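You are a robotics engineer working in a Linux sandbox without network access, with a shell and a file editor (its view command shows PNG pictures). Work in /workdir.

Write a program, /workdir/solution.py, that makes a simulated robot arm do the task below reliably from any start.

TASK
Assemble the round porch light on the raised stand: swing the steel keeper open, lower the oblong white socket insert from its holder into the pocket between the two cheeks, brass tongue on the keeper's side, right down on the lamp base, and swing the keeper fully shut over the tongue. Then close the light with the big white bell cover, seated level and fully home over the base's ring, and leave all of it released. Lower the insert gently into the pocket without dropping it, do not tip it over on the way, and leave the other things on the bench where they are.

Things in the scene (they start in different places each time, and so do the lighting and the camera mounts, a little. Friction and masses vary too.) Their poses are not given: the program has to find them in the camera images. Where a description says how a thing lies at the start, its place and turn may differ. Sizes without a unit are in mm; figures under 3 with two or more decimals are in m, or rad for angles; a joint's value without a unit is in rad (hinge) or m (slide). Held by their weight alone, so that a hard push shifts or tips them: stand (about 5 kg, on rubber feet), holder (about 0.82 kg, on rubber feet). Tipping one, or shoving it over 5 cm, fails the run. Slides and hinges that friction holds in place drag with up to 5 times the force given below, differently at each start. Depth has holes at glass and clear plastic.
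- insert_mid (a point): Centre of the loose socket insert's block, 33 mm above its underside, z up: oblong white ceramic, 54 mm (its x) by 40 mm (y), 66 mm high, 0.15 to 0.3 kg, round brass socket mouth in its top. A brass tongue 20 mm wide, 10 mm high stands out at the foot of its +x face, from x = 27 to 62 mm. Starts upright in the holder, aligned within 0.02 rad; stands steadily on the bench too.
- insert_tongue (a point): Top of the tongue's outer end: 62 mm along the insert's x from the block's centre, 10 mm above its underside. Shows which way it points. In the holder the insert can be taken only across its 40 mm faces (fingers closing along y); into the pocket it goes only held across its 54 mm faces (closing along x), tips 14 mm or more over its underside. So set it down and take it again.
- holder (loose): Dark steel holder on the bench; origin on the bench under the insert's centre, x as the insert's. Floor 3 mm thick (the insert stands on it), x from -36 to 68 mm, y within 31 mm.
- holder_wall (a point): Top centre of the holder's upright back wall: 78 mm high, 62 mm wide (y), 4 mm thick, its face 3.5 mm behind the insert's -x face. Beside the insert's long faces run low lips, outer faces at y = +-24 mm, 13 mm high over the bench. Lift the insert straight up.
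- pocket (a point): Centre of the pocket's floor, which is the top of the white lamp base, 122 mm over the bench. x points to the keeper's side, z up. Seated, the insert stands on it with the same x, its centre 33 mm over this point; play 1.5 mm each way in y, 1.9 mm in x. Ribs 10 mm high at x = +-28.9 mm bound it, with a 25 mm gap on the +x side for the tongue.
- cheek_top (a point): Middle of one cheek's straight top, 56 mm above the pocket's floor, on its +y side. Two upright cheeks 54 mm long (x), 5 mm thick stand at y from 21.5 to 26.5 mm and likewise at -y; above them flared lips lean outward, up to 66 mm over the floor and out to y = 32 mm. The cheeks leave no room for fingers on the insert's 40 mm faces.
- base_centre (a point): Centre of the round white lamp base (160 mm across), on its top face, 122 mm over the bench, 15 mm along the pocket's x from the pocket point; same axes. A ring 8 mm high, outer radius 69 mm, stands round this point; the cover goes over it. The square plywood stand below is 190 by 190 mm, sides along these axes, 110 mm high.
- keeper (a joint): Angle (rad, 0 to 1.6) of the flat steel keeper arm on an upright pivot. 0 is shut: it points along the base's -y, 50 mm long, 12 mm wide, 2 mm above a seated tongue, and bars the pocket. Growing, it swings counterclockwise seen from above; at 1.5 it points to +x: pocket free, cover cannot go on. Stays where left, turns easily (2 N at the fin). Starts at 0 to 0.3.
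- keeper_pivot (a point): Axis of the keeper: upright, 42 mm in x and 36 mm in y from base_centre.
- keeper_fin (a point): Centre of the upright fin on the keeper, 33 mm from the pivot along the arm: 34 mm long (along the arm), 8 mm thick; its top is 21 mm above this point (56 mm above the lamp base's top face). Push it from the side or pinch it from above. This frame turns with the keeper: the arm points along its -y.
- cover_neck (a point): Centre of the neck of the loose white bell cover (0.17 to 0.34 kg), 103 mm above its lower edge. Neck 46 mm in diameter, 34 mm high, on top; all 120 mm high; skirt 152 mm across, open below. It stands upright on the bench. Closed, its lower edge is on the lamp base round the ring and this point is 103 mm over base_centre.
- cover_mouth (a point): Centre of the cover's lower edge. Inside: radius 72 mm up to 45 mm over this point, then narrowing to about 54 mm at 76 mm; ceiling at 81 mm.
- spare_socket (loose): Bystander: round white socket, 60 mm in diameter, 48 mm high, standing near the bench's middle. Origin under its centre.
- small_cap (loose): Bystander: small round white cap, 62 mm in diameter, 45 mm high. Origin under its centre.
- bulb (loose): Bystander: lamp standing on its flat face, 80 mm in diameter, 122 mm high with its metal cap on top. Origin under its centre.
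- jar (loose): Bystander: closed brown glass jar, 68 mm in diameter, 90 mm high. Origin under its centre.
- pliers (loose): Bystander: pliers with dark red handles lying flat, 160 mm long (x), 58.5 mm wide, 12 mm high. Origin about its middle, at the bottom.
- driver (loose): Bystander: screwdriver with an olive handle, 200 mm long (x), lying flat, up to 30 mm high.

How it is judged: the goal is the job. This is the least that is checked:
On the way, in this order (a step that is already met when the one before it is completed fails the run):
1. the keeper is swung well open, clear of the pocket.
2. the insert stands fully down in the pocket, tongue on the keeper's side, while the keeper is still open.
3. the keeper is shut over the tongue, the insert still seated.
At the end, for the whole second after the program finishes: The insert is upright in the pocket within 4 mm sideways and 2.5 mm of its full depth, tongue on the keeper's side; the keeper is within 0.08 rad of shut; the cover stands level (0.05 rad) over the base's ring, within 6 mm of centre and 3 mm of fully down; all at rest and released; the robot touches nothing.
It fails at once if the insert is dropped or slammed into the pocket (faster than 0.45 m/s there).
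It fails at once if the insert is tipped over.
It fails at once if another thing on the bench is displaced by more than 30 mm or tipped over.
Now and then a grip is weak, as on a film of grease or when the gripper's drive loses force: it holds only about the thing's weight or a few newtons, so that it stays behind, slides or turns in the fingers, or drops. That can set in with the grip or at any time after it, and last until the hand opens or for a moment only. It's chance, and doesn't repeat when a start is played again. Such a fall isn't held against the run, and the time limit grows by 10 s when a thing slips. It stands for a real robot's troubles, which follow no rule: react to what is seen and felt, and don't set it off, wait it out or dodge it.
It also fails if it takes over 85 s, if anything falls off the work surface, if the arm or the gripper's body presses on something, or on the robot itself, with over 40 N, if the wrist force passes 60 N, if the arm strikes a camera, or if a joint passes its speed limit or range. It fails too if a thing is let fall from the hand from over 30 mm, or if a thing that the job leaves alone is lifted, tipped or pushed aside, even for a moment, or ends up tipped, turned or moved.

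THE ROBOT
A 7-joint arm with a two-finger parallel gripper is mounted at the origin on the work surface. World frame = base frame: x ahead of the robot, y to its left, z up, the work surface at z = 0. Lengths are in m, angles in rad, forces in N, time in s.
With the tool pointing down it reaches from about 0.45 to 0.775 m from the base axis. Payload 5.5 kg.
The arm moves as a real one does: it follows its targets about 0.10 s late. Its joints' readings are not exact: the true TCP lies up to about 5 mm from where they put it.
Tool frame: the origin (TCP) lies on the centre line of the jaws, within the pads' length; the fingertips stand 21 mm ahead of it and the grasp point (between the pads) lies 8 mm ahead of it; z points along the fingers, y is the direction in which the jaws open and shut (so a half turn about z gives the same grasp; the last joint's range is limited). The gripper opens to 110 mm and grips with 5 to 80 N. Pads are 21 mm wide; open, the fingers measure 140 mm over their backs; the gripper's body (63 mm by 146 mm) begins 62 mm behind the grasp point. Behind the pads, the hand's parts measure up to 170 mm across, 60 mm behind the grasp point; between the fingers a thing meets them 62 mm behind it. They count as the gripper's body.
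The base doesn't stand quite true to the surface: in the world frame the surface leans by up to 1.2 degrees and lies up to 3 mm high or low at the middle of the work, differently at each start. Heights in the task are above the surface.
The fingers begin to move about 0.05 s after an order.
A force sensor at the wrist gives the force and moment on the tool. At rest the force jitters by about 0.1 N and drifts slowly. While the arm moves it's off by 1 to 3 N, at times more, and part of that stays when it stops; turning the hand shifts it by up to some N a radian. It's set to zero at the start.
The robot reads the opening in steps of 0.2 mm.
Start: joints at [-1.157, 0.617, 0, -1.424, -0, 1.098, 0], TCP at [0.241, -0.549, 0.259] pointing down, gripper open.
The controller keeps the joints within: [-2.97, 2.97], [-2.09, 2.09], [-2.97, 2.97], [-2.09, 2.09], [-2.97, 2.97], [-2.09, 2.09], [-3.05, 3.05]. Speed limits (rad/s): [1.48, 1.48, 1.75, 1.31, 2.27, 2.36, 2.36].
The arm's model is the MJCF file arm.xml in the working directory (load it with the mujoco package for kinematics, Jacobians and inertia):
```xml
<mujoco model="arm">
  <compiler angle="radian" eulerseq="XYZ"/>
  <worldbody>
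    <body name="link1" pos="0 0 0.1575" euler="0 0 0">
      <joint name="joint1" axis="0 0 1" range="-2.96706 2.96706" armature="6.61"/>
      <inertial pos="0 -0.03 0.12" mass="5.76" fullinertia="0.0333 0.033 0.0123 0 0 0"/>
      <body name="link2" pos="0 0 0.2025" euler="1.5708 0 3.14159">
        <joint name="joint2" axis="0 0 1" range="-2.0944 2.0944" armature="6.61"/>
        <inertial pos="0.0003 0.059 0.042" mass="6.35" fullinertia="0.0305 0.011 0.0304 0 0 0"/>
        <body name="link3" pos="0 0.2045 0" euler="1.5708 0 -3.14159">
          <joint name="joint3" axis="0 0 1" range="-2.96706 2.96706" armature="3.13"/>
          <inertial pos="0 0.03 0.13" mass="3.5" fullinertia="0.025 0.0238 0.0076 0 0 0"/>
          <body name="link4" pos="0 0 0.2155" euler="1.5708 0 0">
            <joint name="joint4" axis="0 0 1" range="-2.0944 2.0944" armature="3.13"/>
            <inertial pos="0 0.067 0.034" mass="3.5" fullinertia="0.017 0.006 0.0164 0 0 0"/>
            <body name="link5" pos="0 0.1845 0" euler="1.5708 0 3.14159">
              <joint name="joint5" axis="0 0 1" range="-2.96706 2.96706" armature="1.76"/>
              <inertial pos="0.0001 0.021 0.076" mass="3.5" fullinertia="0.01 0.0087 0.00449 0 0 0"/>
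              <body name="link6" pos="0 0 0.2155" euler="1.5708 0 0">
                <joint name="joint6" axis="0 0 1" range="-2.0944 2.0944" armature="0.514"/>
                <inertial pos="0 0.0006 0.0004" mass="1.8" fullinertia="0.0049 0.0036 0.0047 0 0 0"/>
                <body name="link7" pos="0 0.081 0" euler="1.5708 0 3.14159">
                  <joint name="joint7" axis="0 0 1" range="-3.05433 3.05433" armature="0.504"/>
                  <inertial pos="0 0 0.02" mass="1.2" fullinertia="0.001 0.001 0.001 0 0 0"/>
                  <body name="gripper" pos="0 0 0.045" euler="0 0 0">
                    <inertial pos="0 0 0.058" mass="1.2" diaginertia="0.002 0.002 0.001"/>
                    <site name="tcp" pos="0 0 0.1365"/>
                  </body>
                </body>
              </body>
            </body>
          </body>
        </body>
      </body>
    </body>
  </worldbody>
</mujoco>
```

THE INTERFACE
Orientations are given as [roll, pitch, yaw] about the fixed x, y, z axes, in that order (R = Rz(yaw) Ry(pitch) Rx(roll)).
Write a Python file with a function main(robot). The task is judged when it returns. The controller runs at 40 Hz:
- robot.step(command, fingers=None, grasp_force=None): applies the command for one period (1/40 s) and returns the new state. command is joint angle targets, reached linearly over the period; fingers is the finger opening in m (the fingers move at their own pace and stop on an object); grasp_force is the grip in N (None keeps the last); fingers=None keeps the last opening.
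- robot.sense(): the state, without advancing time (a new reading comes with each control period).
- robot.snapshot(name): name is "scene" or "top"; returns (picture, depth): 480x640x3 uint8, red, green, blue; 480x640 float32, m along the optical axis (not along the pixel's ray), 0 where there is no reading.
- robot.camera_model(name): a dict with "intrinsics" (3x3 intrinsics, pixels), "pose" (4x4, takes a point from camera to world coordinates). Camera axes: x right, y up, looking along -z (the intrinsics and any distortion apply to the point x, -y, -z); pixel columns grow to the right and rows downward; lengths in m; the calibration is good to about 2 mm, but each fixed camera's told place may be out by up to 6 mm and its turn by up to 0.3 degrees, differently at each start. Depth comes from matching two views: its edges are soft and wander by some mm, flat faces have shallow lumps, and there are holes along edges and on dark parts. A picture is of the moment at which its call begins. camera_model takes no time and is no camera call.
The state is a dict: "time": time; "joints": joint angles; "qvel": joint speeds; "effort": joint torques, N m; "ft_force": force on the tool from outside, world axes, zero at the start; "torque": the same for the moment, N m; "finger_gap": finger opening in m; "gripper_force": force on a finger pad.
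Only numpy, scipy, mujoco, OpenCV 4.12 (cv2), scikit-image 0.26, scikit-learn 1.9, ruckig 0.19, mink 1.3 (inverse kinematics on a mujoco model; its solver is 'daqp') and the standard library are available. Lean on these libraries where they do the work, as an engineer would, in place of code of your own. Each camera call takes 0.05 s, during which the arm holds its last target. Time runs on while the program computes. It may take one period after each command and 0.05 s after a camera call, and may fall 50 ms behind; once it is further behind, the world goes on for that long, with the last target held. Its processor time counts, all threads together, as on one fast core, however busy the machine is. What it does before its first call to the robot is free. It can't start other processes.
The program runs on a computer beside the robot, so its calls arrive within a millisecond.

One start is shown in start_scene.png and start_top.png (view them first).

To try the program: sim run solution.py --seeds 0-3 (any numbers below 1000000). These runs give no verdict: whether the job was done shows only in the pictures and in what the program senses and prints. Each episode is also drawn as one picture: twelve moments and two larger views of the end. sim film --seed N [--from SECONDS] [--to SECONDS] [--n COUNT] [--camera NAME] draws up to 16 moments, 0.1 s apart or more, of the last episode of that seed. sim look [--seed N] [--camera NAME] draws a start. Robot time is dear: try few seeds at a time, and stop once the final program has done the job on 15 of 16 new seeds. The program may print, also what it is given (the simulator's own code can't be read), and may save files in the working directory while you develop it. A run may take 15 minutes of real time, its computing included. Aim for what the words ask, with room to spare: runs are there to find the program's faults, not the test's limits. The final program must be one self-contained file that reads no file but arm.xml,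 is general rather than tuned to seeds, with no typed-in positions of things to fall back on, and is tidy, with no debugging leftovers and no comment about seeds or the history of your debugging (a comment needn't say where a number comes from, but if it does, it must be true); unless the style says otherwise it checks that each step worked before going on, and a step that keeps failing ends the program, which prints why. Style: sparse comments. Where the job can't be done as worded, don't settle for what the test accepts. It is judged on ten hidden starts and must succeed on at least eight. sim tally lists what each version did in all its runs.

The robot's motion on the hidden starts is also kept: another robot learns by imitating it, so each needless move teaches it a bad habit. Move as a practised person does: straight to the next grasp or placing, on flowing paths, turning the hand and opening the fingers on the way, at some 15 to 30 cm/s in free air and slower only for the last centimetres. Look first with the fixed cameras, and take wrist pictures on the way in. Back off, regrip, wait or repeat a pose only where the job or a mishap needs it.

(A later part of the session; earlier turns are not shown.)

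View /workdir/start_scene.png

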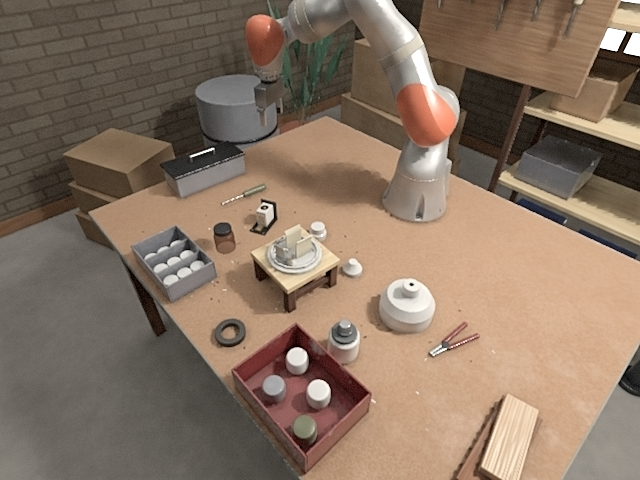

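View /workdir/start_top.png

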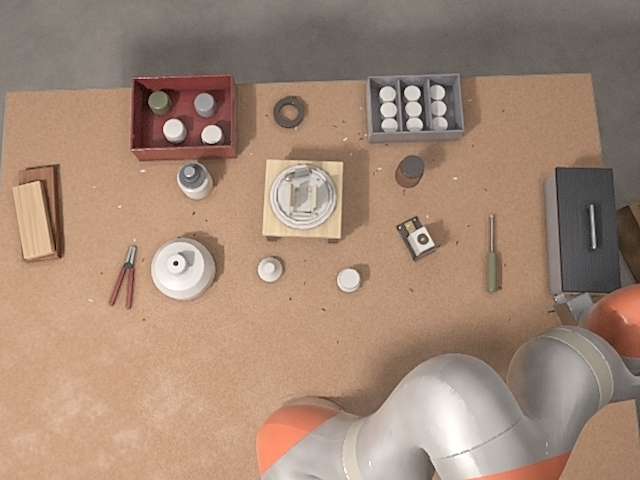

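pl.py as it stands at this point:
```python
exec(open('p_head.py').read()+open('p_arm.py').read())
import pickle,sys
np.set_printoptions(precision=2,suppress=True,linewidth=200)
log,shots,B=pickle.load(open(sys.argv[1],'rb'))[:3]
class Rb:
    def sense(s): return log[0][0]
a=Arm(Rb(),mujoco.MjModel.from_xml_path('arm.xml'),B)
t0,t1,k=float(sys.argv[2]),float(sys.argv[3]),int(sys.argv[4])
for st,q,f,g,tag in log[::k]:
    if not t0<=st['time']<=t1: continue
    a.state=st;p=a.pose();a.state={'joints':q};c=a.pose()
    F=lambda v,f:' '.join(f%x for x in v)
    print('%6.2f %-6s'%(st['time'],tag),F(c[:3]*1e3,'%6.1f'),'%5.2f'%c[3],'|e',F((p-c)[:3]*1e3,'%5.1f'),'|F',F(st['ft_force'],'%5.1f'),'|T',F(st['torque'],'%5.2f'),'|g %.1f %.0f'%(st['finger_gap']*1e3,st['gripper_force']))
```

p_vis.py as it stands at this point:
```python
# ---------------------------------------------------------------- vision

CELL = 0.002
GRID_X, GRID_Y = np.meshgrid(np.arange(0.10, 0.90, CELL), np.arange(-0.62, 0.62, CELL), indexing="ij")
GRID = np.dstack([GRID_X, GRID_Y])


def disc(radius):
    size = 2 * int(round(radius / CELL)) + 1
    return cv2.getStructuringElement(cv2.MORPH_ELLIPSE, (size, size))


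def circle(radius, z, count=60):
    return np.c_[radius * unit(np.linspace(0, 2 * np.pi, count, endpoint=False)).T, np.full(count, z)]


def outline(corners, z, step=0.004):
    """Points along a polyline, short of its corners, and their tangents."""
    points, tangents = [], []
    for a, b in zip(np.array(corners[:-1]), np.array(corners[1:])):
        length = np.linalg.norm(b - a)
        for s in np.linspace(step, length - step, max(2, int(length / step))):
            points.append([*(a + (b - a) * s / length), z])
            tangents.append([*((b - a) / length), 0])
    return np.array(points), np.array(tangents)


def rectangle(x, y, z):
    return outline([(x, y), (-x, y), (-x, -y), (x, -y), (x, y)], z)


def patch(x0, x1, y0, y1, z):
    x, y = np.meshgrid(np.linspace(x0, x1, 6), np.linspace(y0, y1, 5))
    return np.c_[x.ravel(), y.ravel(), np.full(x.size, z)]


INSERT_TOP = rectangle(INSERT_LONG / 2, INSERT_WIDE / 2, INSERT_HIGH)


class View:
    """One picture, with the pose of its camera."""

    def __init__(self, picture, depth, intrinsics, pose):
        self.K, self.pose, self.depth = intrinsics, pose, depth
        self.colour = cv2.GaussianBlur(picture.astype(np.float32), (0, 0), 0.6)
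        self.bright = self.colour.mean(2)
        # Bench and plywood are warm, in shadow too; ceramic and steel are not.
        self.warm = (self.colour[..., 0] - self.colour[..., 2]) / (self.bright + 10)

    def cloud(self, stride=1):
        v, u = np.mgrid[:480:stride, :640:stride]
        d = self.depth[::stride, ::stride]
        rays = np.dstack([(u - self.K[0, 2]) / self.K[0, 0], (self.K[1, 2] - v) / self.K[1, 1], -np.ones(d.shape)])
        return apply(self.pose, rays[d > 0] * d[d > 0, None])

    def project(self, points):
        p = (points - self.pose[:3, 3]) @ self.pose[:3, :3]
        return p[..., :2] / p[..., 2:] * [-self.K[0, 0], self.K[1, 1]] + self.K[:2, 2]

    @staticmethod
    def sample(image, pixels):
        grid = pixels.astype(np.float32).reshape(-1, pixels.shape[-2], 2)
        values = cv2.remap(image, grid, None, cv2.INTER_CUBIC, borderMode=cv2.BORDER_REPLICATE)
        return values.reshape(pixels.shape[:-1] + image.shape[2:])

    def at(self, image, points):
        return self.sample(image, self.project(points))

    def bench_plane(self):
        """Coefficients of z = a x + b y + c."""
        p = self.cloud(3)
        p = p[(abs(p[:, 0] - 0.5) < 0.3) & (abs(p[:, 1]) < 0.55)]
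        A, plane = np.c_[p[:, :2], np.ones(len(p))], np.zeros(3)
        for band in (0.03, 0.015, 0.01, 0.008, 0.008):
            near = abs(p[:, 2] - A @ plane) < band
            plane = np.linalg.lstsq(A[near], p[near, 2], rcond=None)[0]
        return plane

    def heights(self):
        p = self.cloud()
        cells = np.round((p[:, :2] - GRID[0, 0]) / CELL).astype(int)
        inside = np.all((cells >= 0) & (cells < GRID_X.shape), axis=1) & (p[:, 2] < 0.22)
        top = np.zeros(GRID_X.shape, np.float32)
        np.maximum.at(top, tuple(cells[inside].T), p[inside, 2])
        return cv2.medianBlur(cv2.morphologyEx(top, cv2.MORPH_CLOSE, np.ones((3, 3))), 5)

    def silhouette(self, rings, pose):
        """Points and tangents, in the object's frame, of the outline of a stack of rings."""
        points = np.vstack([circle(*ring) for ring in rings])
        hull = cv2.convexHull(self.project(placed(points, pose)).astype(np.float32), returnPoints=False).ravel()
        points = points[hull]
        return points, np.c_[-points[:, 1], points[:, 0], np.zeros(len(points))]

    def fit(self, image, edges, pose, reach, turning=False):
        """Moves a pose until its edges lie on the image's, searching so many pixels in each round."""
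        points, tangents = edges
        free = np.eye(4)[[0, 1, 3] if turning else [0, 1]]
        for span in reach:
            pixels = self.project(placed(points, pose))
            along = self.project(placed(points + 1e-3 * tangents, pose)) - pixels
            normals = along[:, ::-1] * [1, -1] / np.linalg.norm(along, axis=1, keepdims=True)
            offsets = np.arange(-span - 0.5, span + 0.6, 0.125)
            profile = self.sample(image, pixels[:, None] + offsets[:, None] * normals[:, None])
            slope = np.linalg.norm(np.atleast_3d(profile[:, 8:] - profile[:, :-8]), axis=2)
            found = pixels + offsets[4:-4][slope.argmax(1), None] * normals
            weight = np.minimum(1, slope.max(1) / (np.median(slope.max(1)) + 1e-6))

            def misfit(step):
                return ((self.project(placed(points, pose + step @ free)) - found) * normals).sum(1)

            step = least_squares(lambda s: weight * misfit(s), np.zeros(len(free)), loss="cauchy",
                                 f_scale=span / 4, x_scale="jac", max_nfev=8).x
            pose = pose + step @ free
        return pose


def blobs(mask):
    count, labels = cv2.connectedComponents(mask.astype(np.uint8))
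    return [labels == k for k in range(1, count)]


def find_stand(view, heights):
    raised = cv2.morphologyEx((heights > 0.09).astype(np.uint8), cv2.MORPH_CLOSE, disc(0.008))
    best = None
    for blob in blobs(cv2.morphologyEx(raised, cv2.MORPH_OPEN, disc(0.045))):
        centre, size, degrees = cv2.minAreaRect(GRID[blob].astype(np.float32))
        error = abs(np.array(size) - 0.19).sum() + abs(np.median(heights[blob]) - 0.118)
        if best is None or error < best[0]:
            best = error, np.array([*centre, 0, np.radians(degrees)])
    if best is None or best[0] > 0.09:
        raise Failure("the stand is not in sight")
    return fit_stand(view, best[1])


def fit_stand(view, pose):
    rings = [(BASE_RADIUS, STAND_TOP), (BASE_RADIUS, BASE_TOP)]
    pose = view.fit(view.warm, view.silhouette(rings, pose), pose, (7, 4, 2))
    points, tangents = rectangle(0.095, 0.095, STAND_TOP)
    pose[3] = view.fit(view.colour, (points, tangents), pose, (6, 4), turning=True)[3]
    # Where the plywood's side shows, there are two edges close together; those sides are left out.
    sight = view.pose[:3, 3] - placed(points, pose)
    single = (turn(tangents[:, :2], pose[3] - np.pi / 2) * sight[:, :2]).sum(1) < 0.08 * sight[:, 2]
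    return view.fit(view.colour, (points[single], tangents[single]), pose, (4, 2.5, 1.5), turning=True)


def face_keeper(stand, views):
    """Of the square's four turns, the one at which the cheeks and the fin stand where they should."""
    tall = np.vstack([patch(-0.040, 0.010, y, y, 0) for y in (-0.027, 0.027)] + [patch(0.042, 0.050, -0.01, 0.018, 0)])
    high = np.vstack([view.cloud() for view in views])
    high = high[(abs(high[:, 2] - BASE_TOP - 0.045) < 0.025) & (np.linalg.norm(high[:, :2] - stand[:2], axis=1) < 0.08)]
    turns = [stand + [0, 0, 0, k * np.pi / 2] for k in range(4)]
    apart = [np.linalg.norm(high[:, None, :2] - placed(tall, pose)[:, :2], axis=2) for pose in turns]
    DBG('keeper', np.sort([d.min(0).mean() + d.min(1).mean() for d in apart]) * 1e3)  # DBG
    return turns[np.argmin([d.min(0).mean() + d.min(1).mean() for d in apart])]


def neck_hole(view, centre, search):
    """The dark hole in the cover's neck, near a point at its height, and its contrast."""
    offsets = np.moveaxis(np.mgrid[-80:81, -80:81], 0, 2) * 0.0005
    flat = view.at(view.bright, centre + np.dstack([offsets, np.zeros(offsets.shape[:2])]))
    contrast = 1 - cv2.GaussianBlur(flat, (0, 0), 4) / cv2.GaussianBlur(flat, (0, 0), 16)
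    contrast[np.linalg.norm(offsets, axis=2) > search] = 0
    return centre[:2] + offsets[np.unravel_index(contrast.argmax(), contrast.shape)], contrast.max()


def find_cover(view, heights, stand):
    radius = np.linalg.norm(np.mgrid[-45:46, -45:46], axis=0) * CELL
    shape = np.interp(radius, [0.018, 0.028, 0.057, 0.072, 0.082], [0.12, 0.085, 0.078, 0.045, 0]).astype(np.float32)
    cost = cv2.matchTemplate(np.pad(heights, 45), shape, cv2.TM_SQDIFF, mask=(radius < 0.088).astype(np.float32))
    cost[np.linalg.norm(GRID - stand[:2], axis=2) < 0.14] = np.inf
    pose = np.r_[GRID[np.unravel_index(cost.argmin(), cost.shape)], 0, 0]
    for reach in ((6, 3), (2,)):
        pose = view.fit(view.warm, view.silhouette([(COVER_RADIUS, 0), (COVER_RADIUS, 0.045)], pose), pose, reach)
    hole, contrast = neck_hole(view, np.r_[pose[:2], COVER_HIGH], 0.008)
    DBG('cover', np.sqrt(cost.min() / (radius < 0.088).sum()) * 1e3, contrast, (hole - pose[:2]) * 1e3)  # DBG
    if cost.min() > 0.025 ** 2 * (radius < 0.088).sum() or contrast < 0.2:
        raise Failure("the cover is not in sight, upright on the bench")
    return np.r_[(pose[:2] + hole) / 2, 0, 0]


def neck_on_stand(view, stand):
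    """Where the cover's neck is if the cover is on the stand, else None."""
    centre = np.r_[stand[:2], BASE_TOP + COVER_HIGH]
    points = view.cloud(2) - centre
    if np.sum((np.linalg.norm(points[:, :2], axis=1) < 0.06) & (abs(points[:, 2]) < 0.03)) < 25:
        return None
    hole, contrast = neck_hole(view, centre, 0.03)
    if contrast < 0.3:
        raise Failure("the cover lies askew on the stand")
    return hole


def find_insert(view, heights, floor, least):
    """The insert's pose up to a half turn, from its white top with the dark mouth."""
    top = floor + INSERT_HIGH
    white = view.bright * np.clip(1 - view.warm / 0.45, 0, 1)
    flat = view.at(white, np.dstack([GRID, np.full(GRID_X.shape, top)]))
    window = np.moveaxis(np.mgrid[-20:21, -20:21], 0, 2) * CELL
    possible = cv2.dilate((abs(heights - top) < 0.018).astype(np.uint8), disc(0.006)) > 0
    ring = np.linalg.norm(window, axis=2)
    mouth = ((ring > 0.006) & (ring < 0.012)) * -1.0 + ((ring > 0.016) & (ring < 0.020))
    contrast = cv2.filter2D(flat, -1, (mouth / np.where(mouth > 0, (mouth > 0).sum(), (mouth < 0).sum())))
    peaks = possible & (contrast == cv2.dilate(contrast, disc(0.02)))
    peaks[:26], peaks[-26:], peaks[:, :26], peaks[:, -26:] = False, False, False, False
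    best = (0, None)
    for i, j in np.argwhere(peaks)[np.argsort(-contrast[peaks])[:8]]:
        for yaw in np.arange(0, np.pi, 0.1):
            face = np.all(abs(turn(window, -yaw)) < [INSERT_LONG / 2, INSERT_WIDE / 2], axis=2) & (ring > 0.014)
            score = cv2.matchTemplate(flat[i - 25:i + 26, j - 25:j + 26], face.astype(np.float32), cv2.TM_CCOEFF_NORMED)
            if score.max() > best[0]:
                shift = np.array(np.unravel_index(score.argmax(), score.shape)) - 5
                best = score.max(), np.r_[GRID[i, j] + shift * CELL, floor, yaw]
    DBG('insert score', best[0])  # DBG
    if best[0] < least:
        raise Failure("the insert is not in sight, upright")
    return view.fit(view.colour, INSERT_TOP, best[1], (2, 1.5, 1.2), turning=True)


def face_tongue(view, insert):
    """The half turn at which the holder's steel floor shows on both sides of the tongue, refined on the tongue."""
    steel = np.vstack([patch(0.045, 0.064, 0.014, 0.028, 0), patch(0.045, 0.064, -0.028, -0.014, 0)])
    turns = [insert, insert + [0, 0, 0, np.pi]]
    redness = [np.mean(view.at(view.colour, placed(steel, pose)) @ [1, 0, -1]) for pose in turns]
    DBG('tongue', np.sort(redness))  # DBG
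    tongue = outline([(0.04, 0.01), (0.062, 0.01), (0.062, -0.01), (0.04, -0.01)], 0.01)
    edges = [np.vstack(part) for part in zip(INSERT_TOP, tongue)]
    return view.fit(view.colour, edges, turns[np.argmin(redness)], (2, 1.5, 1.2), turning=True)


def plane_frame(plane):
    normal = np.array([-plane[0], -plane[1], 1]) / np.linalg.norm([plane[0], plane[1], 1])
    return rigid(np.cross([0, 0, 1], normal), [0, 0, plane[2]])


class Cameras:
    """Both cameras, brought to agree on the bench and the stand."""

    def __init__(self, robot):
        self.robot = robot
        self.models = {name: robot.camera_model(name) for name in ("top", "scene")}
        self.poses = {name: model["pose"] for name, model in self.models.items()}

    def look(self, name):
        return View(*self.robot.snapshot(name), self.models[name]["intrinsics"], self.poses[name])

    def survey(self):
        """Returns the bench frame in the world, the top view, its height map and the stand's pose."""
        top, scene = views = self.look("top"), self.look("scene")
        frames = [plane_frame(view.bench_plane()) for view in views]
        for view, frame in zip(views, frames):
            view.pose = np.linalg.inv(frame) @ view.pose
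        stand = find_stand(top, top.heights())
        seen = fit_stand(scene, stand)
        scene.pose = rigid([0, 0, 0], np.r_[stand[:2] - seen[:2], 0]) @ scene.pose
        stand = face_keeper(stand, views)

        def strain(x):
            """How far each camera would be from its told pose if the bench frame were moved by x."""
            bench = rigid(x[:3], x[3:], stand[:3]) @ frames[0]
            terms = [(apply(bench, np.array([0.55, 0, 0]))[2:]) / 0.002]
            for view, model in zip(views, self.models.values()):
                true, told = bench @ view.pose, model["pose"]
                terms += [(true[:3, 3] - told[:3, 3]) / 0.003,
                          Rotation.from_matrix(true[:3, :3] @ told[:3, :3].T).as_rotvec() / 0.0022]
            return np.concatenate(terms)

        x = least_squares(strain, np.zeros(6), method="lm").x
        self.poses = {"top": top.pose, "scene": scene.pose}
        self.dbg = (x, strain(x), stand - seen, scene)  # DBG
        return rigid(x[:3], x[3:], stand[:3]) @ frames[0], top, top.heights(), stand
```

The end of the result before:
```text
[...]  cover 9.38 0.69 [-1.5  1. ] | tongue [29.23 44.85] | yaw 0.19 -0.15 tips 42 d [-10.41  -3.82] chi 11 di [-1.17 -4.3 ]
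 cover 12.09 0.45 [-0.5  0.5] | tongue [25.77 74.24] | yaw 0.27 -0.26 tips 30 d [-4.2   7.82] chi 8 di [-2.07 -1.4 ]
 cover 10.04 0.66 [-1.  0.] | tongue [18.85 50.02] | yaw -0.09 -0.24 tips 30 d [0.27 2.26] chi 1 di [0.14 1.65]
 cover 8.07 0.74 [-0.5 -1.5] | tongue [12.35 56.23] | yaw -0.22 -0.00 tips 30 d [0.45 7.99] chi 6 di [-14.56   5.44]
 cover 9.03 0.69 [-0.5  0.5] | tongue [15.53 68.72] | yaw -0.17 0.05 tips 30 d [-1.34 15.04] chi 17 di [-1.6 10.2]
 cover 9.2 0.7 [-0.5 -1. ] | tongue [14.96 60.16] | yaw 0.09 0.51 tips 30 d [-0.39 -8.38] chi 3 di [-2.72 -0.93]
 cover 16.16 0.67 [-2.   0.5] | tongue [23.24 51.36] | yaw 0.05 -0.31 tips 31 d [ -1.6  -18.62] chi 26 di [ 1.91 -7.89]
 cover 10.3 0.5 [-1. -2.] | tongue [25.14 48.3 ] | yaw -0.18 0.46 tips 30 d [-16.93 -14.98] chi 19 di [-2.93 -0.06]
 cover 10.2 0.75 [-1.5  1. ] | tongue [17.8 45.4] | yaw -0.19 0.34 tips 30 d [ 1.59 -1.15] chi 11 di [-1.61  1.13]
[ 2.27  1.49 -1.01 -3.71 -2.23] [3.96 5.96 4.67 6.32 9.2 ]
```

```bash
cd /workdir; sed -i 's/pose, (7, 4, 2))/pose, (8, 6, 4, 2))/' p_vis.py; sh mk.sh
cat > f_ring.py <<'E'
_seat=Job.seat;_n=set()
def seat(s,legs,goal,tips,wall,side):
    if wall in _n: return _seat(s,legs,goal,tips,wall,side)
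    _n.add(wall)
    if wall==RIB_HIGH:
        s.arm.move(legs+[(goal+.006*UP,NEAR,0)]);s.arm.hold(.2);s.arm.hold(.2,.06);s.arm.move([(goal+.045*UP,NEAR,0)]);s.arm.hold(.3,0.)
        raise Mishap('injected')
    d=sideways([.004,-.005]);legs=[legs[0]]+[(l[0]+d,*l[1:]) for l in legs[1:]]
    s.arm.move(legs+[(goal+d+.0105*UP,NEAR,0)]);s.arm.hold(.3);return False
Job.seat=seat
E
cat x.py f_ring.py > x_ring.py; sim run x_ring.py --seeds 9; sim run x.py --seeds 10-15 | grep -v -e keeper\ \\[ -e tongue -e drawn
```

```text
seed 9: ran (43.66 s, 0.71 s of it while the program computed)
  peaks (forces smoothed over 0.04 s; joint_speed as a share of its limit): {'wrist_N': 20.75, 'joint_speed': 0.7}
  printed:
    logs/79422.pkl
    0.3 keeper [ 7.08 16.24 21.39 23.12]
    0.4 cover 9.58 0.71 [-1. -1.]
    0.5 insert score 0.89
    0.5 tongue [13.88 61.56]
    4.5 grasp -1.24 8.57 22 34.31
    6.6 shift [-0.15 -7.85] 77 0.35
    6.6 tips 30.44 [ 546. -342.]
    10.0 grasp 0.0 40.22 10 13.9
    12.8 land True 0.18 [-14.55  10.04  51.26] [ 16.19 -13.98] [-0.37  0.3 ]
    15.1 grasp 0.0 54.03 16 13.98
    Insert: injected
    25.6 grasp 0.0 7.85 11 34.99
    30.9 grasp 0.0 45.7 12 14.0
    Cover: it was not felt to go home
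    37.0 neck [ 14. -12.]
    39.8 grasp -2.09 47.12 12 13.25
    41.5 land True -2.51 [-4.23  4.43 16.75] [ 54.91 -65.61] [-0.05  0.13]
    Done: the insert is seated, the keeper shut and the cover on.
seed 9 drawn, picture: /workdir/pics/film_49_9.png
1 run
seed 10: ran (33.31 s, 0.51 s of it while the program computed)
  peaks (forces smoothed over 0.04 s; joint_speed as a share of its limit): {'wrist_N': 17.06, 'joint_speed': 0.7}
  printed:
    logs/98560.pkl
    0.4 cover 8.38 0.69 [-0.5  0.5]
    0.5 insert score 0.9
    4.9 grasp 1.33 7.85 25 34.89
    7.0 shift [ 1.45 -9.19] 77 0.23
    7.0 tips 30.0 [494. 210.]
    10.7 grasp 0.56 39.98 14 13.99
    13.4 land True 0.09 [-10.25   9.43  40.64] [ 18.72 -32.95] [-0.37  0.34]
    15.8 grasp 0.0 54.03 16 14.0
    19.6 land True 1.35 [-9.95  1.26 48.66] [ 4.71 -3.31] [0. 0.]
    22.4 grasp 0.0 7.85 11 34.87
    27.4 grasp -0.81 45.7 12 14.0
    31.2 land True -0.04 [-3.49  8.08 32.97] [ 14.89 -32.12] [-0.  0.]
    Done: the insert is seated, the keeper shut and the cover on.
seed 11: ran (33.22 s, 0.5 s of it while the program computed)
  peaks (forces smoothed over 0.04 s; joint_speed as a share of its limit): {'wrist_N': 21.0, 'joint_speed': 0.7}
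  printed:
    logs/09781.pkl
    0.4 cover 10.31 0.67 [0.5 0.5]
    0.5 insert score 0.9
    4.3 grasp 0.0 9.04 16 34.04
    6.5 shift [1.9  1.19] 68 0.13
    6.5 tips 30.0 [642. 158.]
    9.8 grasp 0.0 39.98 10 13.92
    12.5 land True 0.29 [-19.01  -1.89  52.83] [20.62 -3.51] [-0.15  0.08]
    14.8 grasp 0.3 54.03 16 14.0
    18.4 land True -0.65 [-8.08  3.12 49.87] [-4.92 -7.48] [0.49 0.4 ]
    21.1 grasp 0.0 7.85 11 34.76
    26.3 grasp 0.0 45.7 12 14.0
    29.6 land True 9.59 [-4.83  3.8  28.16] [ 37.16 -17.1 ] [-0.  0.]
    30.4 sidestep [ 3.18 -1.46  0.    0.  ] False
    31.1 land True 2.05 [-18.16  -1.43  33.39] [57.53  7.08] [-0.16  0.01]
    Done: the insert is seated, the keeper shut and the cover on.
seed 12: ran (35.07 s, 0.52 s of it while the program computed)
  peaks (forces smoothed over 0.04 s; joint_speed as a share of its limit): {'wrist_N': 21.41, 'joint_speed': 0.7}
  printed:
    logs/97545.pkl
    0.4 cover 10.67 0.67 [-0.5 -1. ]
    0.5 insert score 0.86
    4.8 grasp -2.32 8.57 18 33.94
    6.9 shift [-4.23 -6.9 ] 77 0.42
    6.9 tips 30.0 [ 566. -138.]
    10.9 grasp 1.0 39.98 14 14.0
    14.0 land True -1.13 [-15.05   2.18  52.91] [15.42 -2.22] [-0.3  -0.68]
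    16.3 grasp -0.15 54.03 17 13.98
    20.7 land False -5.6 [-0.56  1.12 13.98] [-32.45 -10.19] [0. 0.]
    23.5 grasp 0.0 7.85 11 34.99
    29.0 grasp 0.0 45.7 12 14.0
    32.9 land True 0.72 [ 0.35 12.53 20.11] [-17.88 -56.3 ] [-0.    0.07]
    Done: the insert is seated, the keeper shut and the cover on.
seed 13: ran (32.67 s, 0.4 s of it while the program computed)
  peaks (forces smoothed over 0.04 s; joint_speed as a share of its limit): {'wrist_N': 17.99, 'joint_speed': 0.7}
  printed:
    logs/45537.pkl
    0.3 cover 10.81 0.63 [-0.5  0.5]
    0.4 insert score 0.85
    4.5 grasp -0.81 7.85 18 34.85
    6.6 shift [ 0.13 -6.52] 77 0.18
    6.6 tips 30.0 [642. 184.]
    10.0 grasp 0.0 39.98 10 13.95
    12.9 land True -0.52 [-9.21  3.58 36.57] [ 17.06 -22.08] [-0.27  0.14]
    15.2 grasp 0.0 54.03 16 13.98
    18.8 land True -0.72 [-9.72  3.83 43.95] [-10.69  -4.04] [0.   0.15]
    21.6 grasp 0.0 7.85 11 34.99
    26.6 grasp 0.81 45.7 12 13.99
    30.6 land True 0.17 [-7.81  0.67 38.24] [23.67 -1.96] [0. 0.]
    Done: the insert is seated, the keeper shut and the cover on.
seed 14: ran (41.6 s, 0.5 s of it while the program computed)
  peaks (forces smoothed over 0.04 s; joint_speed as a share of its limit): {'wrist_N': 19.99, 'joint_speed': 0.7}
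  printed:
    logs/67426.pkl
    0.4 cover 10.79 0.59 [-1.5 -0.5]
    0.5 insert score 0.86
    6.3 grasp -4.72 10.0 79 32.31
    8.4 shift [  0.58 -14.97] 32 0.13
    8.4 tips 30.0 [ 558. -182.]
    12.2 grasp 0.0 39.98 10 13.94
    15.0 land True -0.84 [-16.08   1.68  55.88] [20.25  1.43] [-0.33 -0.28]
    17.4 grasp -1.56 54.03 16 13.98
    20.8 land True 8.47 [-5.3  -0.51 32.63] [13.92  2.22] [-0.  0.]
    21.6 sidestep [-2.93 -0.65  0.    0.  ] False
    21.8 land True 8.12 [-4.91 -0.82 25.28] [22.12  8.9 ] [0. 0.]
    22.9 sidestep [5.86 1.29 0.   0.  ] False
    23.1 land True 8.32 [-7.43 -0.53 29.  ] [25.56  3.42] [0. 0.]
    24.5 sidestep [-8.79 -1.94  0.    0.  ] False
    25.4 land True -1.52 [-6.01  0.51 39.44] [-15.54  -6.45] [0. 0.]
    28.2 grasp 0.0 7.85 11 34.9
    33.4 grasp -0.31 45.7 12 14.0
    36.8 land True 8.53 [ 5.15 -0.91 27.61] [-56.67  -5.24] [0. 0.]
    37.6 sidestep [-3.49 -0.32  0.    0.  ] False
    37.9 land True 8.21 [ 3.84 -3.48 21.12] [-63.1   13.98] [0. 0.]
    38.7 sidestep [-3.42  0.76  0.    0.  ] False
    39.5 land True 0.41 [-6.55  3.08 42.22] [19.84 -9.91] [0. 0.]
    Done: the insert is seated, the keeper shut and the cover on.
seed 15: ran (33.39 s, 0.47 s of it while the program computed)
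  peaks (forces smoothed over 0.04 s; joint_speed as a share of its limit): {'wrist_N': 18.06, 'joint_speed': 0.7}
  printed:
    logs/60056.pkl
    0.4 cover 10.33 0.46 [-0.5  1. ]
    0.5 insert score 0.83
    4.9 grasp 0.87 7.85 23 35.0
    7.0 shift [ 0.21 -7.2 ] 77 0.09
    7.0 tips 30.0 [328. 310.]
    10.4 grasp 0.0 39.98 10 13.98
    13.1 land True -0.99 [-2.54  0.95 38.47] [ -2.03 -12.25] [-0.    0.01]
    15.4 grasp 0.0 54.03 16 13.98
    19.4 land True 1.1 [-11.61   0.15  48.86] [10.41 -4.41] [0. 0.]
    22.1 grasp 0.0 7.85 11 34.97
    27.4 grasp -0.83 45.7 12 14.0
    31.3 land True 0.65 [-2.19 11.14 24.44] [ 10.72 -57.34] [-0.  0.]
    Done: the insert is seated, the keeper shut and the cover on.
6 run
```

```bash
cd /workdir; python pl.py logs/97545.pkl 19.2 20.9 2; python pl.py logs/67426.pkl 3.7 8.5 4; python pl.py logs/79422.pkl 39.4 42 3; ls pics
```

View /workdir/pics/film_49_9.png

```text
 19.24 lower   646.6   50.9  173.7 -0.20 |e  -0.1  -0.0   7.1 |F  -0.3   0.5  -2.5 |T  0.00  0.02 -0.01 |g 54.0 14
 19.29 lower   646.6   50.9  169.7 -0.20 |e  -0.1  -0.0   7.0 |F  -0.0   0.3  -2.6 |T  0.00  0.02 -0.01 |g 54.0 14
 19.34 lower   646.6   50.9  166.2 -0.20 |e  -0.1  -0.0   6.6 |F   0.6   0.7  -2.3 |T -0.01  0.03 -0.00 |g 54.0 14
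 19.39 lower   646.6   50.9  164.2 -0.20 |e  -0.1  -0.0   4.8 |F   0.2  -0.2  -2.9 |T  0.01  0.02 -0.00 |g 54.0 14
 19.44 lower   646.6   50.9  163.3 -0.20 |e  -0.2  -0.0   2.8 |F  -0.3   0.1  -3.5 |T  0.01  0.03 -0.01 |g 54.0 14
 19.49 lower   646.6   50.9  162.5 -0.20 |e  -0.2  -0.0   1.8 |F  -0.2   0.1  -3.1 |T -0.00  0.03 -0.00 |g 54.0 14
 19.54 lower   646.6   50.9  161.7 -0.20 |e  -0.2  -0.0   1.4 |F  -0.4   0.3  -2.6 |T -0.00  0.02 -0.01 |g 54.0 14
 19.59 lower   646.6   50.9  160.9 -0.20 |e  -0.1  -0.0   1.3 |F  -0.2   0.2  -2.5 |T  0.01  0.02 -0.00 |g 54.0 14
 19.64 lower   646.6   50.9  160.1 -0.20 |e  -0.1  -0.0   1.3 |F  -0.3  -0.0  -2.4 |T  0.00  0.03  0.00 |g 54.0 14
 19.69 lower   646.6   50.9  159.3 -0.20 |e  -0.1  -0.0   1.3 |F   0.1   0.1  -2.4 |T  0.00  0.03 -0.01 |g 54.0 14
 19.74 lower   646.6   50.9  158.5 -0.20 |e  -0.1  -0.0   1.3 |F  -0.2   0.1  -2.3 |T -0.00  0.02 -0.01 |g 54.0 14
 19.79 lower   646.6   50.9  157.7 -0.20 |e  -0.1  -0.0   1.3 |F  -0.1  -0.1  -2.4 |T  0.00  0.03 -0.01 |g 54.0 14
 19.84 lower   646.6   50.9  156.9 -0.20 |e  -0.1  -0.0   1.3 |F   0.0   0.3  -2.5 |T -0.00  0.02 -0.01 |g 54.0 14
 19.89 lower   646.6   50.9  156.1 -0.20 |e  -0.1  -0.0   1.3 |F   0.1   0.2  -2.7 |T  0.00  0.02 -0.01 |g 54.0 14
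 19.94 lower   646.6   50.9  155.3 -0.20 |e  -0.1   0.0   1.3 |F  -0.2   0.2  -2.5 |T -0.00  0.03 -0.01 |g 54.0 14
 19.99 lower   646.6   50.9  154.5 -0.20 |e  -0.1  -0.0   1.3 |F  -0.2   0.1  -2.5 |T  0.00  0.02 -0.00 |g 54.0 14
 20.04 lower   646.6   50.9  153.7 -0.20 |e  -0.1  -0.0   1.3 |F  -0.2   0.5  -2.2 |T -0.00  0.02 -0.01 |g 54.0 14
 20.09 lower   646.6   50.9  152.9 -0.20 |e  -0.1  -0.0   1.3 |F  -0.3   0.3  -2.4 |T  0.00  0.02 -0.01 |g 54.0 14
 20.14 lower   646.6   50.9  152.1 -0.20 |e  -0.1  -0.0   1.3 |F  -0.2   0.2  -1.9 |T -0.00  0.02  0.00 |g 54.0 14
 20.19 lower   646.6   50.9  151.3 -0.20 |e  -0.1  -0.0   1.3 |F  -0.1   0.3  -2.1 |T -0.01  0.03 -0.01 |g 54.0 14
 20.24 lower   646.6   50.9  150.5 -0.20 |e  -0.1  -0.0   1.3 |F   0.3   0.2  -2.2 |T -0.01  0.03 -0.01 |g 54.0 14
 20.29 lower   646.6   50.9  149.7 -0.20 |e  -0.0  -0.0   1.4 |F  -1.2   0.5   3.3 |T  0.06  0.38 -0.00 |g 54.0 14
 20.34 lower   646.6   50.9  148.9 -0.20 |e  -0.0   0.0   1.5 |F  -1.2   0.5   3.5 |T  0.07  0.37 -0.00 |g 54.0 14
 20.39 lower   646.6   50.9  148.1 -0.20 |e  -0.0   0.0   1.5 |F  -1.1   0.6   3.2 |T  0.07  0.37  0.00 |g 54.0 14
 20.44 lower   646.6   50.9  147.3 -0.20 |e  -0.0   0.0   1.5 |F  -1.1   0.5   3.6 |T  0.07  0.37 -0.00 |g 54.0 14
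 20.49 lower   646.6   50.9  146.7 -0.20 |e  -0.0   0.0   1.3 |F  -1.0   0.4   3.0 |T  0.07  0.36 -0.00 |g 54.0 14
 20.54 lower   646.6   50.9  146.3 -0.20 |e  -0.0   0.0   1.0 |F  -1.2   0.6   3.0 |T  0.06  0.33 -0.00 |g 54.0 14
 20.59 lower   646.6   50.9  146.0 -0.20 |e  -0.0   0.0   0.7 |F  -1.1   0.5   3.1 |T  0.06  0.33 -0.01 |g 54.0 14
 20.64 lower   646.6   50.9  146.0 -0.20 |e  -0.0   0.0   0.4 |F  -0.8   0.7   3.1 |T  0.06  0.32 -0.00 |g 54.0 14
 20.69 lower   646.6   50.9  146.4 -0.20 |e  -0.1   0.0  -0.1 |F  -0.6   0.8   0.3 |T  0.06  0.18 -0.00 |g 54.0 14
 20.74 releas  646.6   50.9  146.4 -0.20 |e  -0.1   0.0  -0.0 |F  -0.3   0.4  -1.5 |T  0.02  0.06 -0.01 |g 54.0 14
 20.79 releas  646.6   50.9  146.4 -0.20 |e  -0.0   0.0  -0.0 |F  -0.2   0.3   0.1 |T -0.00  0.01 -0.00 |g 61.4 0
 20.84 releas  646.6   50.9  146.4 -0.20 |e   0.0  -0.0   0.0 |F  -0.2   0.5   0.2 |T -0.01  0.01 -0.00 |g 65.7 0
 20.89 reach   646.6   50.9  146.9 -0.20 |e  -0.0   0.0  -0.5 |F  -0.0   0.1  -0.0 |T -0.00  0.01 -0.01 |g 67.1 0
  3.73 reach   659.7   57.2  176.5  0.37 |e  -0.3  -0.2   7.9 |F   0.4  -0.1  -1.3 |T  0.02 -0.00 -0.00 |g 48.1 0
  3.83 reach   659.7   57.2  168.5  0.37 |e  -0.1  -0.0   7.2 |F   0.7  -0.2  -0.5 |T -0.00  0.01 -0.01 |g 48.1 0
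  3.92 reach   659.7   57.2  160.8  0.37 |e   0.0  -0.0   6.9 |F   0.2   0.7   0.0 |T  0.00  0.01 -0.00 |g 48.1 0
  4.03 reach   659.7   57.2  158.0  0.37 |e  -0.1  -0.0   2.8 |F   0.2   0.2  -0.9 |T  0.01  0.01 -0.00 |g 48.1 0
  4.12 grasp   659.7   57.2  158.0  0.37 |e  -0.1  -0.0   0.3 |F  -0.2   0.3  -0.4 |T -0.00  0.02 -0.01 |g 48.1 0
  4.22 grasp   659.7   57.2  158.0  0.37 |e  -0.0  -0.0   0.0 |F  -0.1   0.3  -0.2 |T  0.01  0.01 -0.00 |g 48.1 0
  4.33 grasp   659.7   57.2  158.0  0.37 |e  -0.0   0.0  -0.0 |F   0.0   0.1   0.2 |T  0.00  0.01 -0.00 |g 40.0 0
  4.42 grasp   659.7   57.2  158.0  0.37 |e   0.0  -0.0   0.0 |F   0.3   0.1  -0.0 |T  0.00  0.02 -0.00 |g 28.3 0
  4.53 grasp   657.9   56.5  158.0  0.37 |e   1.0   0.2  -0.1 |F  -5.6  -3.0   2.4 |T -0.63  1.17  0.01 |g 16.4 3
  4.62 grasp   656.9   56.1  158.0  0.37 |e   0.8   0.2  -0.0 |F   2.8  -0.8  -2.1 |T -0.18 -0.47  0.06 |g 12.6 7
  4.72 grasp   658.1   56.6  158.0  0.37 |e  -0.8  -0.5   0.0 |F  -0.6  -2.0  -1.4 |T -0.40  0.15  0.05 |g 12.1 7
  4.83 grasp   656.8   56.1  158.0  0.37 |e   0.6   0.1  -0.1 |F  -1.7  -1.7   1.3 |T -0.38  0.44  0.04 |g 12.1 7
  4.92 grasp   656.8   56.1  158.0  0.37 |e   0.1  -0.2   0.0 |F   2.3  -1.4  -1.5 |T -0.28 -0.43  0.06 |g 11.9 7
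  5.03 grasp   657.4   56.3  158.0  0.37 |e  -0.4  -0.3  -0.0 |F  -3.3  -2.7  -0.0 |T -0.54  0.65  0.04 |g 11.9 7
  5.12 grasp   656.1   55.8  158.0  0.37 |e   0.8   0.1  -0.1 |F   0.2  -1.5   0.7 |T -0.32  0.02  0.06 |g 11.9 7
  5.22 grasp   656.7   56.1  158.0  0.37 |e  -0.3  -0.3   0.0 |F   2.5  -1.8  -1.7 |T -0.32 -0.46  0.05 |g 11.7 7
  5.33 grasp   656.6   56.0  158.0  0.37 |e  -0.0  -0.1  -0.1 |F  -3.8  -2.9   0.9 |T -0.58  0.77  0.04 |g 11.7 7
  5.42 grasp   655.5   55.6  158.0  0.37 |e   0.9   0.1  -0.0 |F   2.2  -1.4  -0.7 |T -0.28 -0.39  0.06 |g 11.7 7
  5.53 grasp   656.5   56.0  158.0  0.37 |e  -0.5  -0.4   0.0 |F   1.6  -1.9  -1.5 |T -0.35 -0.26  0.06 |g 11.4 7
  5.62 grasp   655.9   55.8  158.0  0.37 |e   0.3  -0.0  -0.1 |F  -2.6  -2.8   0.8 |T -0.54  0.62  0.04 |g 11.4 7
  5.72 grasp   655.6   55.7  158.0  0.37 |e   0.3  -0.1   0.0 |F   3.0  -1.7  -1.5 |T -0.35 -0.52  0.05 |g 11.2 7
  5.83 grasp   656.4   55.9  158.0  0.37 |e  -0.5  -0.3  -0.0 |F  -1.1  -2.9  -0.9 |T -0.51  0.24  0.05 |g 11.2 7
  5.92 grasp   655.3   55.6  158.0  0.37 |e   0.6   0.0  -0.1 |F  -0.3  -2.1   0.5 |T -0.40  0.10  0.05 |g 11.2 7
  6.03 grasp   655.8   55.7  158.0  0.37 |e  -0.2  -0.3   0.0 |F   2.6  -2.0  -1.5 |T -0.36 -0.48  0.05 |g 11.2 7
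  6.12 grasp   655.8   55.7  158.0  0.37 |e  -0.0  -0.1  -0.0 |F  -2.8  -2.8   0.7 |T -0.57  0.63  0.04 |g 11.2 7
  6.22 grasp   655.3   55.5  158.0  0.37 |e   0.1  -0.3  -0.1 |F  -2.6  -4.7   1.3 |T -0.89  0.59  0.16 |g 10.2 32
  6.33 swing   655.2   55.4  158.0  0.37 |e  -0.1  -0.3  -0.1 |F  -2.8  -4.6   1.1 |T -0.88  0.58  0.16 |g 10.0 32
  6.42 swing   655.7   55.4  158.0  0.39 |e  -0.7  -0.3  -0.1 |F  -4.8  -2.9   1.4 |T -0.61  1.00  0.16 |g 9.8 33
  6.53 swing   656.4   55.7  158.0  0.43 |e  -1.2  -0.5  -0.2 |F -10.0  -2.9   3.8 |T -0.59  2.06  0.10 |g 9.5 33
  6.62 swing   657.1   56.3  158.0  0.49 |e  -1.5  -0.7  -0.2 |F -11.9  -1.3   4.3 |T -0.33  2.40  0.11 |g 9.5 33
  6.72 swing   658.2   57.3  158.1  0.57 |e  -1.7  -1.0  -0.2 |F -12.1  -1.5   3.7 |T -0.32  2.38  0.08 |g 9.5 33
  6.83 swing   659.3   58.5  158.1  0.65 |e  -1.8  -1.2  -0.2 |F -12.2  -2.3   2.8 |T -0.41  2.40  0.09 |g 9.5 33
  6.92 swing   660.4   60.0  158.1  0.75 |e  -1.8  -1.5  -0.2 |F -12.0  -2.6   3.1 |T -0.49  2.45  0.07 |g 9.5 33
  7.03 swing   661.3   61.7  158.1  0.85 |e  -1.7  -1.7  -0.3 |F -12.2  -2.5   2.7 |T -0.63  2.63  0.11 |g 9.3 33
  7.12 swing   661.9   63.4  158.1  0.96 |e  -1.5  -1.9  -0.3 |F -12.3  -4.5   3.0 |T -0.88  2.48  0.08 |g 9.3 33
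  7.22 swing   662.4   65.1  158.2  1.07 |e  -1.3  -2.0  -0.3 |F -11.6  -5.1   2.6 |T -1.07  2.37  0.06 |g 9.0 33
  7.33 swing   662.5   66.7  158.2  1.18 |e  -1.0  -1.9  -0.3 |F -10.4  -5.3   2.4 |T -1.17  2.13  0.05 |g 9.0 33
  7.42 swing   662.5   68.2  158.2  1.28 |e  -0.7  -1.9  -0.3 |F  -9.0  -7.3   1.1 |T -1.40  1.86  0.05 |g 8.6 33
  7.53 swing   662.3   69.4  158.2  1.38 |e  -0.5  -1.7  -0.3 |F  -7.1  -7.2   0.1 |T -1.45  1.46  0.04 |g 8.3 34
  7.62 swing   662.0   70.4  158.2  1.47 |e  -0.3  -1.6  -0.2 |F  -4.6  -5.6  -1.0 |T -1.28  0.98  0.02 |g 8.1 34
  7.72 swing   661.8   71.2  158.2  1.56 |e  -0.2  -1.3  -0.2 |F  -3.8  -6.1  -2.4 |T -1.41  0.90  0.02 |g 8.1 34
  7.83 swing   661.6   71.9  158.2  1.62 |e  -0.1  -1.1  -0.2 |F  -1.8  -3.3  -2.4 |T -1.04  0.68  0.01 |g 7.9 35
  7.92 swing   661.5   72.5  158.2  1.67 |e  -0.1  -0.8  -0.2 |F  -0.6  -1.2  -2.5 |T -0.51  0.38 -0.06 |g 7.9 35
  8.03 swing   661.4   73.0  158.2  1.71 |e  -0.1  -0.5  -0.2 |F   0.1   0.7  -2.7 |T -0.18  0.28 -0.08 |g 7.9 35
  8.12 swing   661.4   73.2  158.1  1.72 |e  -0.1  -0.2  -0.1 |F   0.3   0.6  -2.7 |T -0.20  0.19 -0.07 |g 7.9 35
  8.22 releas  661.4   73.2  158.1  1.72 |e  -0.1  -0.0  -0.1 |F   0.2   0.6  -2.6 |T -0.17  0.22 -0.08 |g 7.9 35
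  8.32 releas  661.4   73.2  158.1  1.72 |e  -0.0  -0.0  -0.0 |F   0.2   0.3   0.1 |T  0.00  0.00 -0.00 |g 16.9 0
  8.43 reach   661.4   73.2  159.4  1.72 |e  -0.0  -0.0  -1.2 |F  -0.1   0.1  -0.2 |T -0.00  0.01  0.00 |g 19.5 0
 39.41 grasp   623.1  -92.4  222.0 -0.54 |e  -0.0   0.0   0.1 |F  -0.5  -0.5  -0.1 |T  0.01 -0.03  0.01 |g 72.1 0
 39.48 grasp   623.1  -92.4  222.0 -0.54 |e  -0.0   0.0   0.0 |F  -0.4  -0.5  -0.2 |T  0.00 -0.03  0.01 |g 68.8 0
 39.56 grasp   623.1  -92.4  222.0 -0.54 |e  -0.0  -0.0   0.0 |F  -0.5  -0.3  -0.2 |T  0.00 -0.03  0.01 |g 61.2 0
 39.63 grasp   622.0  -91.7  222.0 -0.54 |e   0.9  -0.5  -0.0 |F  -2.5  -0.4   2.5 |T  0.10  0.51  0.04 |g 52.4 1
 39.71 grasp   621.3  -91.3  222.0 -0.54 |e   0.8  -0.6   0.0 |F  -0.7  -2.2  -0.0 |T -0.37  0.01  0.01 |g 47.4 8
 39.78 grasp   621.3  -91.3  222.0 -0.54 |e   0.3  -0.3   0.0 |F   0.4  -3.1  -0.7 |T -0.55 -0.30  0.01 |g 47.1 13
 39.86 lower   621.3  -91.3  223.3 -0.54 |e   0.1  -0.2  -1.2 |F   0.6  -2.9  -2.0 |T -0.55 -0.37  0.03 |g 47.1 13
 39.93 lower   621.3  -91.3  228.0 -0.54 |e  -0.1  -0.0  -4.8 |F  -0.7  -0.3  -5.1 |T  0.01 -0.02  0.01 |g 47.1 13
 40.01 lower   621.3  -91.3  234.0 -0.54 |e  -0.2   0.0  -6.9 |F  -0.7  -0.1  -4.2 |T  0.01 -0.03  0.01 |g 47.1 13
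 40.08 lower   620.7  -90.8  239.4 -0.54 |e   0.4  -0.5  -6.7 |F  -0.5  -0.3  -3.2 |T -0.01 -0.06  0.00 |g 47.1 13
 40.16 lower   617.5  -88.0  240.7 -0.54 |e   3.0  -2.8  -2.8 |F   0.2  -1.4  -1.4 |T -0.08 -0.12  0.01 |g 47.1 13
 40.23 lower   613.2  -84.1  239.4 -0.54 |e   4.8  -4.3   0.5 |F  -0.1  -1.4  -1.9 |T -0.05 -0.10  0.01 |g 47.1 13
 40.31 lower   609.7  -80.9  238.1 -0.54 |e   4.3  -3.9   1.3 |F  -0.7  -0.6  -2.4 |T  0.01 -0.02  0.01 |g 47.1 13
 40.38 lower   609.1  -80.4  234.6 -0.54 |e   1.6  -1.4   3.4 |F  -1.8   0.8  -2.3 |T  0.09  0.07  0.01 |g 47.1 13
 40.46 lower   609.0  -80.4  230.6 -0.54 |e   0.4  -0.2   4.5 |F  -1.0  -0.2  -2.7 |T  0.04 -0.01  0.01 |g 47.1 13
 40.53 lower   609.0  -80.4  229.1 -0.54 |e   0.0  -0.0   2.4 |F  -0.4  -0.2  -4.6 |T  0.01 -0.02  0.02 |g 47.1 13
 40.61 lower   609.0  -80.3  227.9 -0.54 |e  -0.0   0.1   1.6 |F  -1.5   0.6   2.6 |T  0.14  0.03  0.02 |g 46.9 13
 40.68 lower   609.0  -80.3  226.7 -0.54 |e   0.0   0.1   1.6 |F  -1.7   1.0   3.0 |T  0.19  0.05  0.03 |g 46.6 13
 40.76 lower   609.0  -80.3  225.5 -0.54 |e   0.1   0.1   1.6 |F  -1.8   1.1   3.1 |T  0.17  0.08  0.02 |g 46.4 14
 40.83 lower   609.0  -80.3  224.3 -0.54 |e   0.1   0.1   1.6 |F  -2.2   1.0   3.8 |T  0.12  0.07  0.02 |g 46.2 14
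 40.91 lower   608.9  -80.2  223.1 -0.54 |e   0.1   0.0   1.6 |F  -2.4   0.8   3.9 |T  0.10  0.16  0.00 |g 45.9 14
 40.98 lower   608.9  -80.2  221.9 -0.54 |e   0.1  -0.1   1.5 |F   1.3  -2.1  -2.7 |T -0.43 -0.68  0.02 |g 45.9 14
 41.06 lower   608.9  -80.2  220.7 -0.54 |e   0.2  -0.1   1.4 |F   1.6  -2.0  -2.4 |T -0.46 -0.74  0.01 |g 45.9 14
 41.13 lower   609.0  -80.2  219.5 -0.54 |e   0.1  -0.1   1.4 |F   1.8  -1.9  -2.4 |T -0.41 -0.67  0.02 |g 45.9 14
 41.21 lower   609.0  -80.2  218.3 -0.54 |e   0.1  -0.1   1.4 |F   1.6  -1.7  -2.3 |T -0.41 -0.67  0.02 |g 45.9 14
 41.28 lower   609.0  -80.3  217.1 -0.54 |e   0.1  -0.1   1.4 |F   1.3  -2.1  -2.4 |T -0.40 -0.66  0.02 |g 45.9 14
 41.36 lower   609.0  -80.3  215.9 -0.54 |e   0.1  -0.1   1.4 |F   1.7  -1.8  -2.6 |T -0.40 -0.67  0.01 |g 45.9 14
 41.43 lower   609.0  -80.3  214.7 -0.54 |e   0.1   0.0   1.5 |F  -1.9   1.6   4.5 |T  0.14  0.01  0.02 |g 45.7 14
 41.51 lower   609.0  -80.2  216.0 -0.54 |e   0.1   0.1  -0.9 |F  -2.3   1.6   6.4 |T  0.09  0.11 -0.01 |g 45.7 14
 41.58 releas  609.0  -80.2  215.5 -0.54 |e   0.0   0.1  -0.3 |F  -0.7  -0.9  -2.0 |T -0.12 -0.03 -0.00 |g 45.7 14
 41.66 releas  609.0  -80.2  215.5 -0.54 |e   0.0   0.0  -0.0 |F  -0.5  -0.7   0.0 |T  0.01 -0.03  0.00 |g 61.6 0
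 41.73 put_co  609.0  -80.2  216.0 -0.54 |e   0.0  -0.0  -0.5 |F  -0.8  -0.5   0.0 |T  0.00 -0.03  0.01 |g 70.0 0
 41.81 put_co  609.0  -80.2  219.7 -0.54 |e  -0.1   0.0  -3.5 |F  -0.3  -0.5  -1.3 |T  0.01 -0.03  0.00 |g 71.6 0
 41.88 put_co  609.0  -80.2  227.9 -0.54 |e  -0.1   0.0  -8.5 |F  -0.6  -0.7  -1.8 |T  0.00 -0.03  0.01 |g 71.9 0
 41.96 put_co  609.0  -80.2  240.7 -0.54 |e  -0.2   0.0 -13.8 |F  -0.4  -0.7  -2.4 |T  0.01 -0.03  0.01 |g 71.9 0
film_13_0.png
film_15_0.png
film_15_1.png
film_21_0.png
film_21_1.png
film_21_2.png
film_21_3.png
film_21_4.png
film_21_5.png
film_22_6.png
film_23_7.png
film_24_8.png
film_49_9.png
film_55_10.png
film_55_11.png
film_55_12.png
film_55_13.png
film_55_14.png
film_55_15.png
look_1.png
part_0_3.png
```

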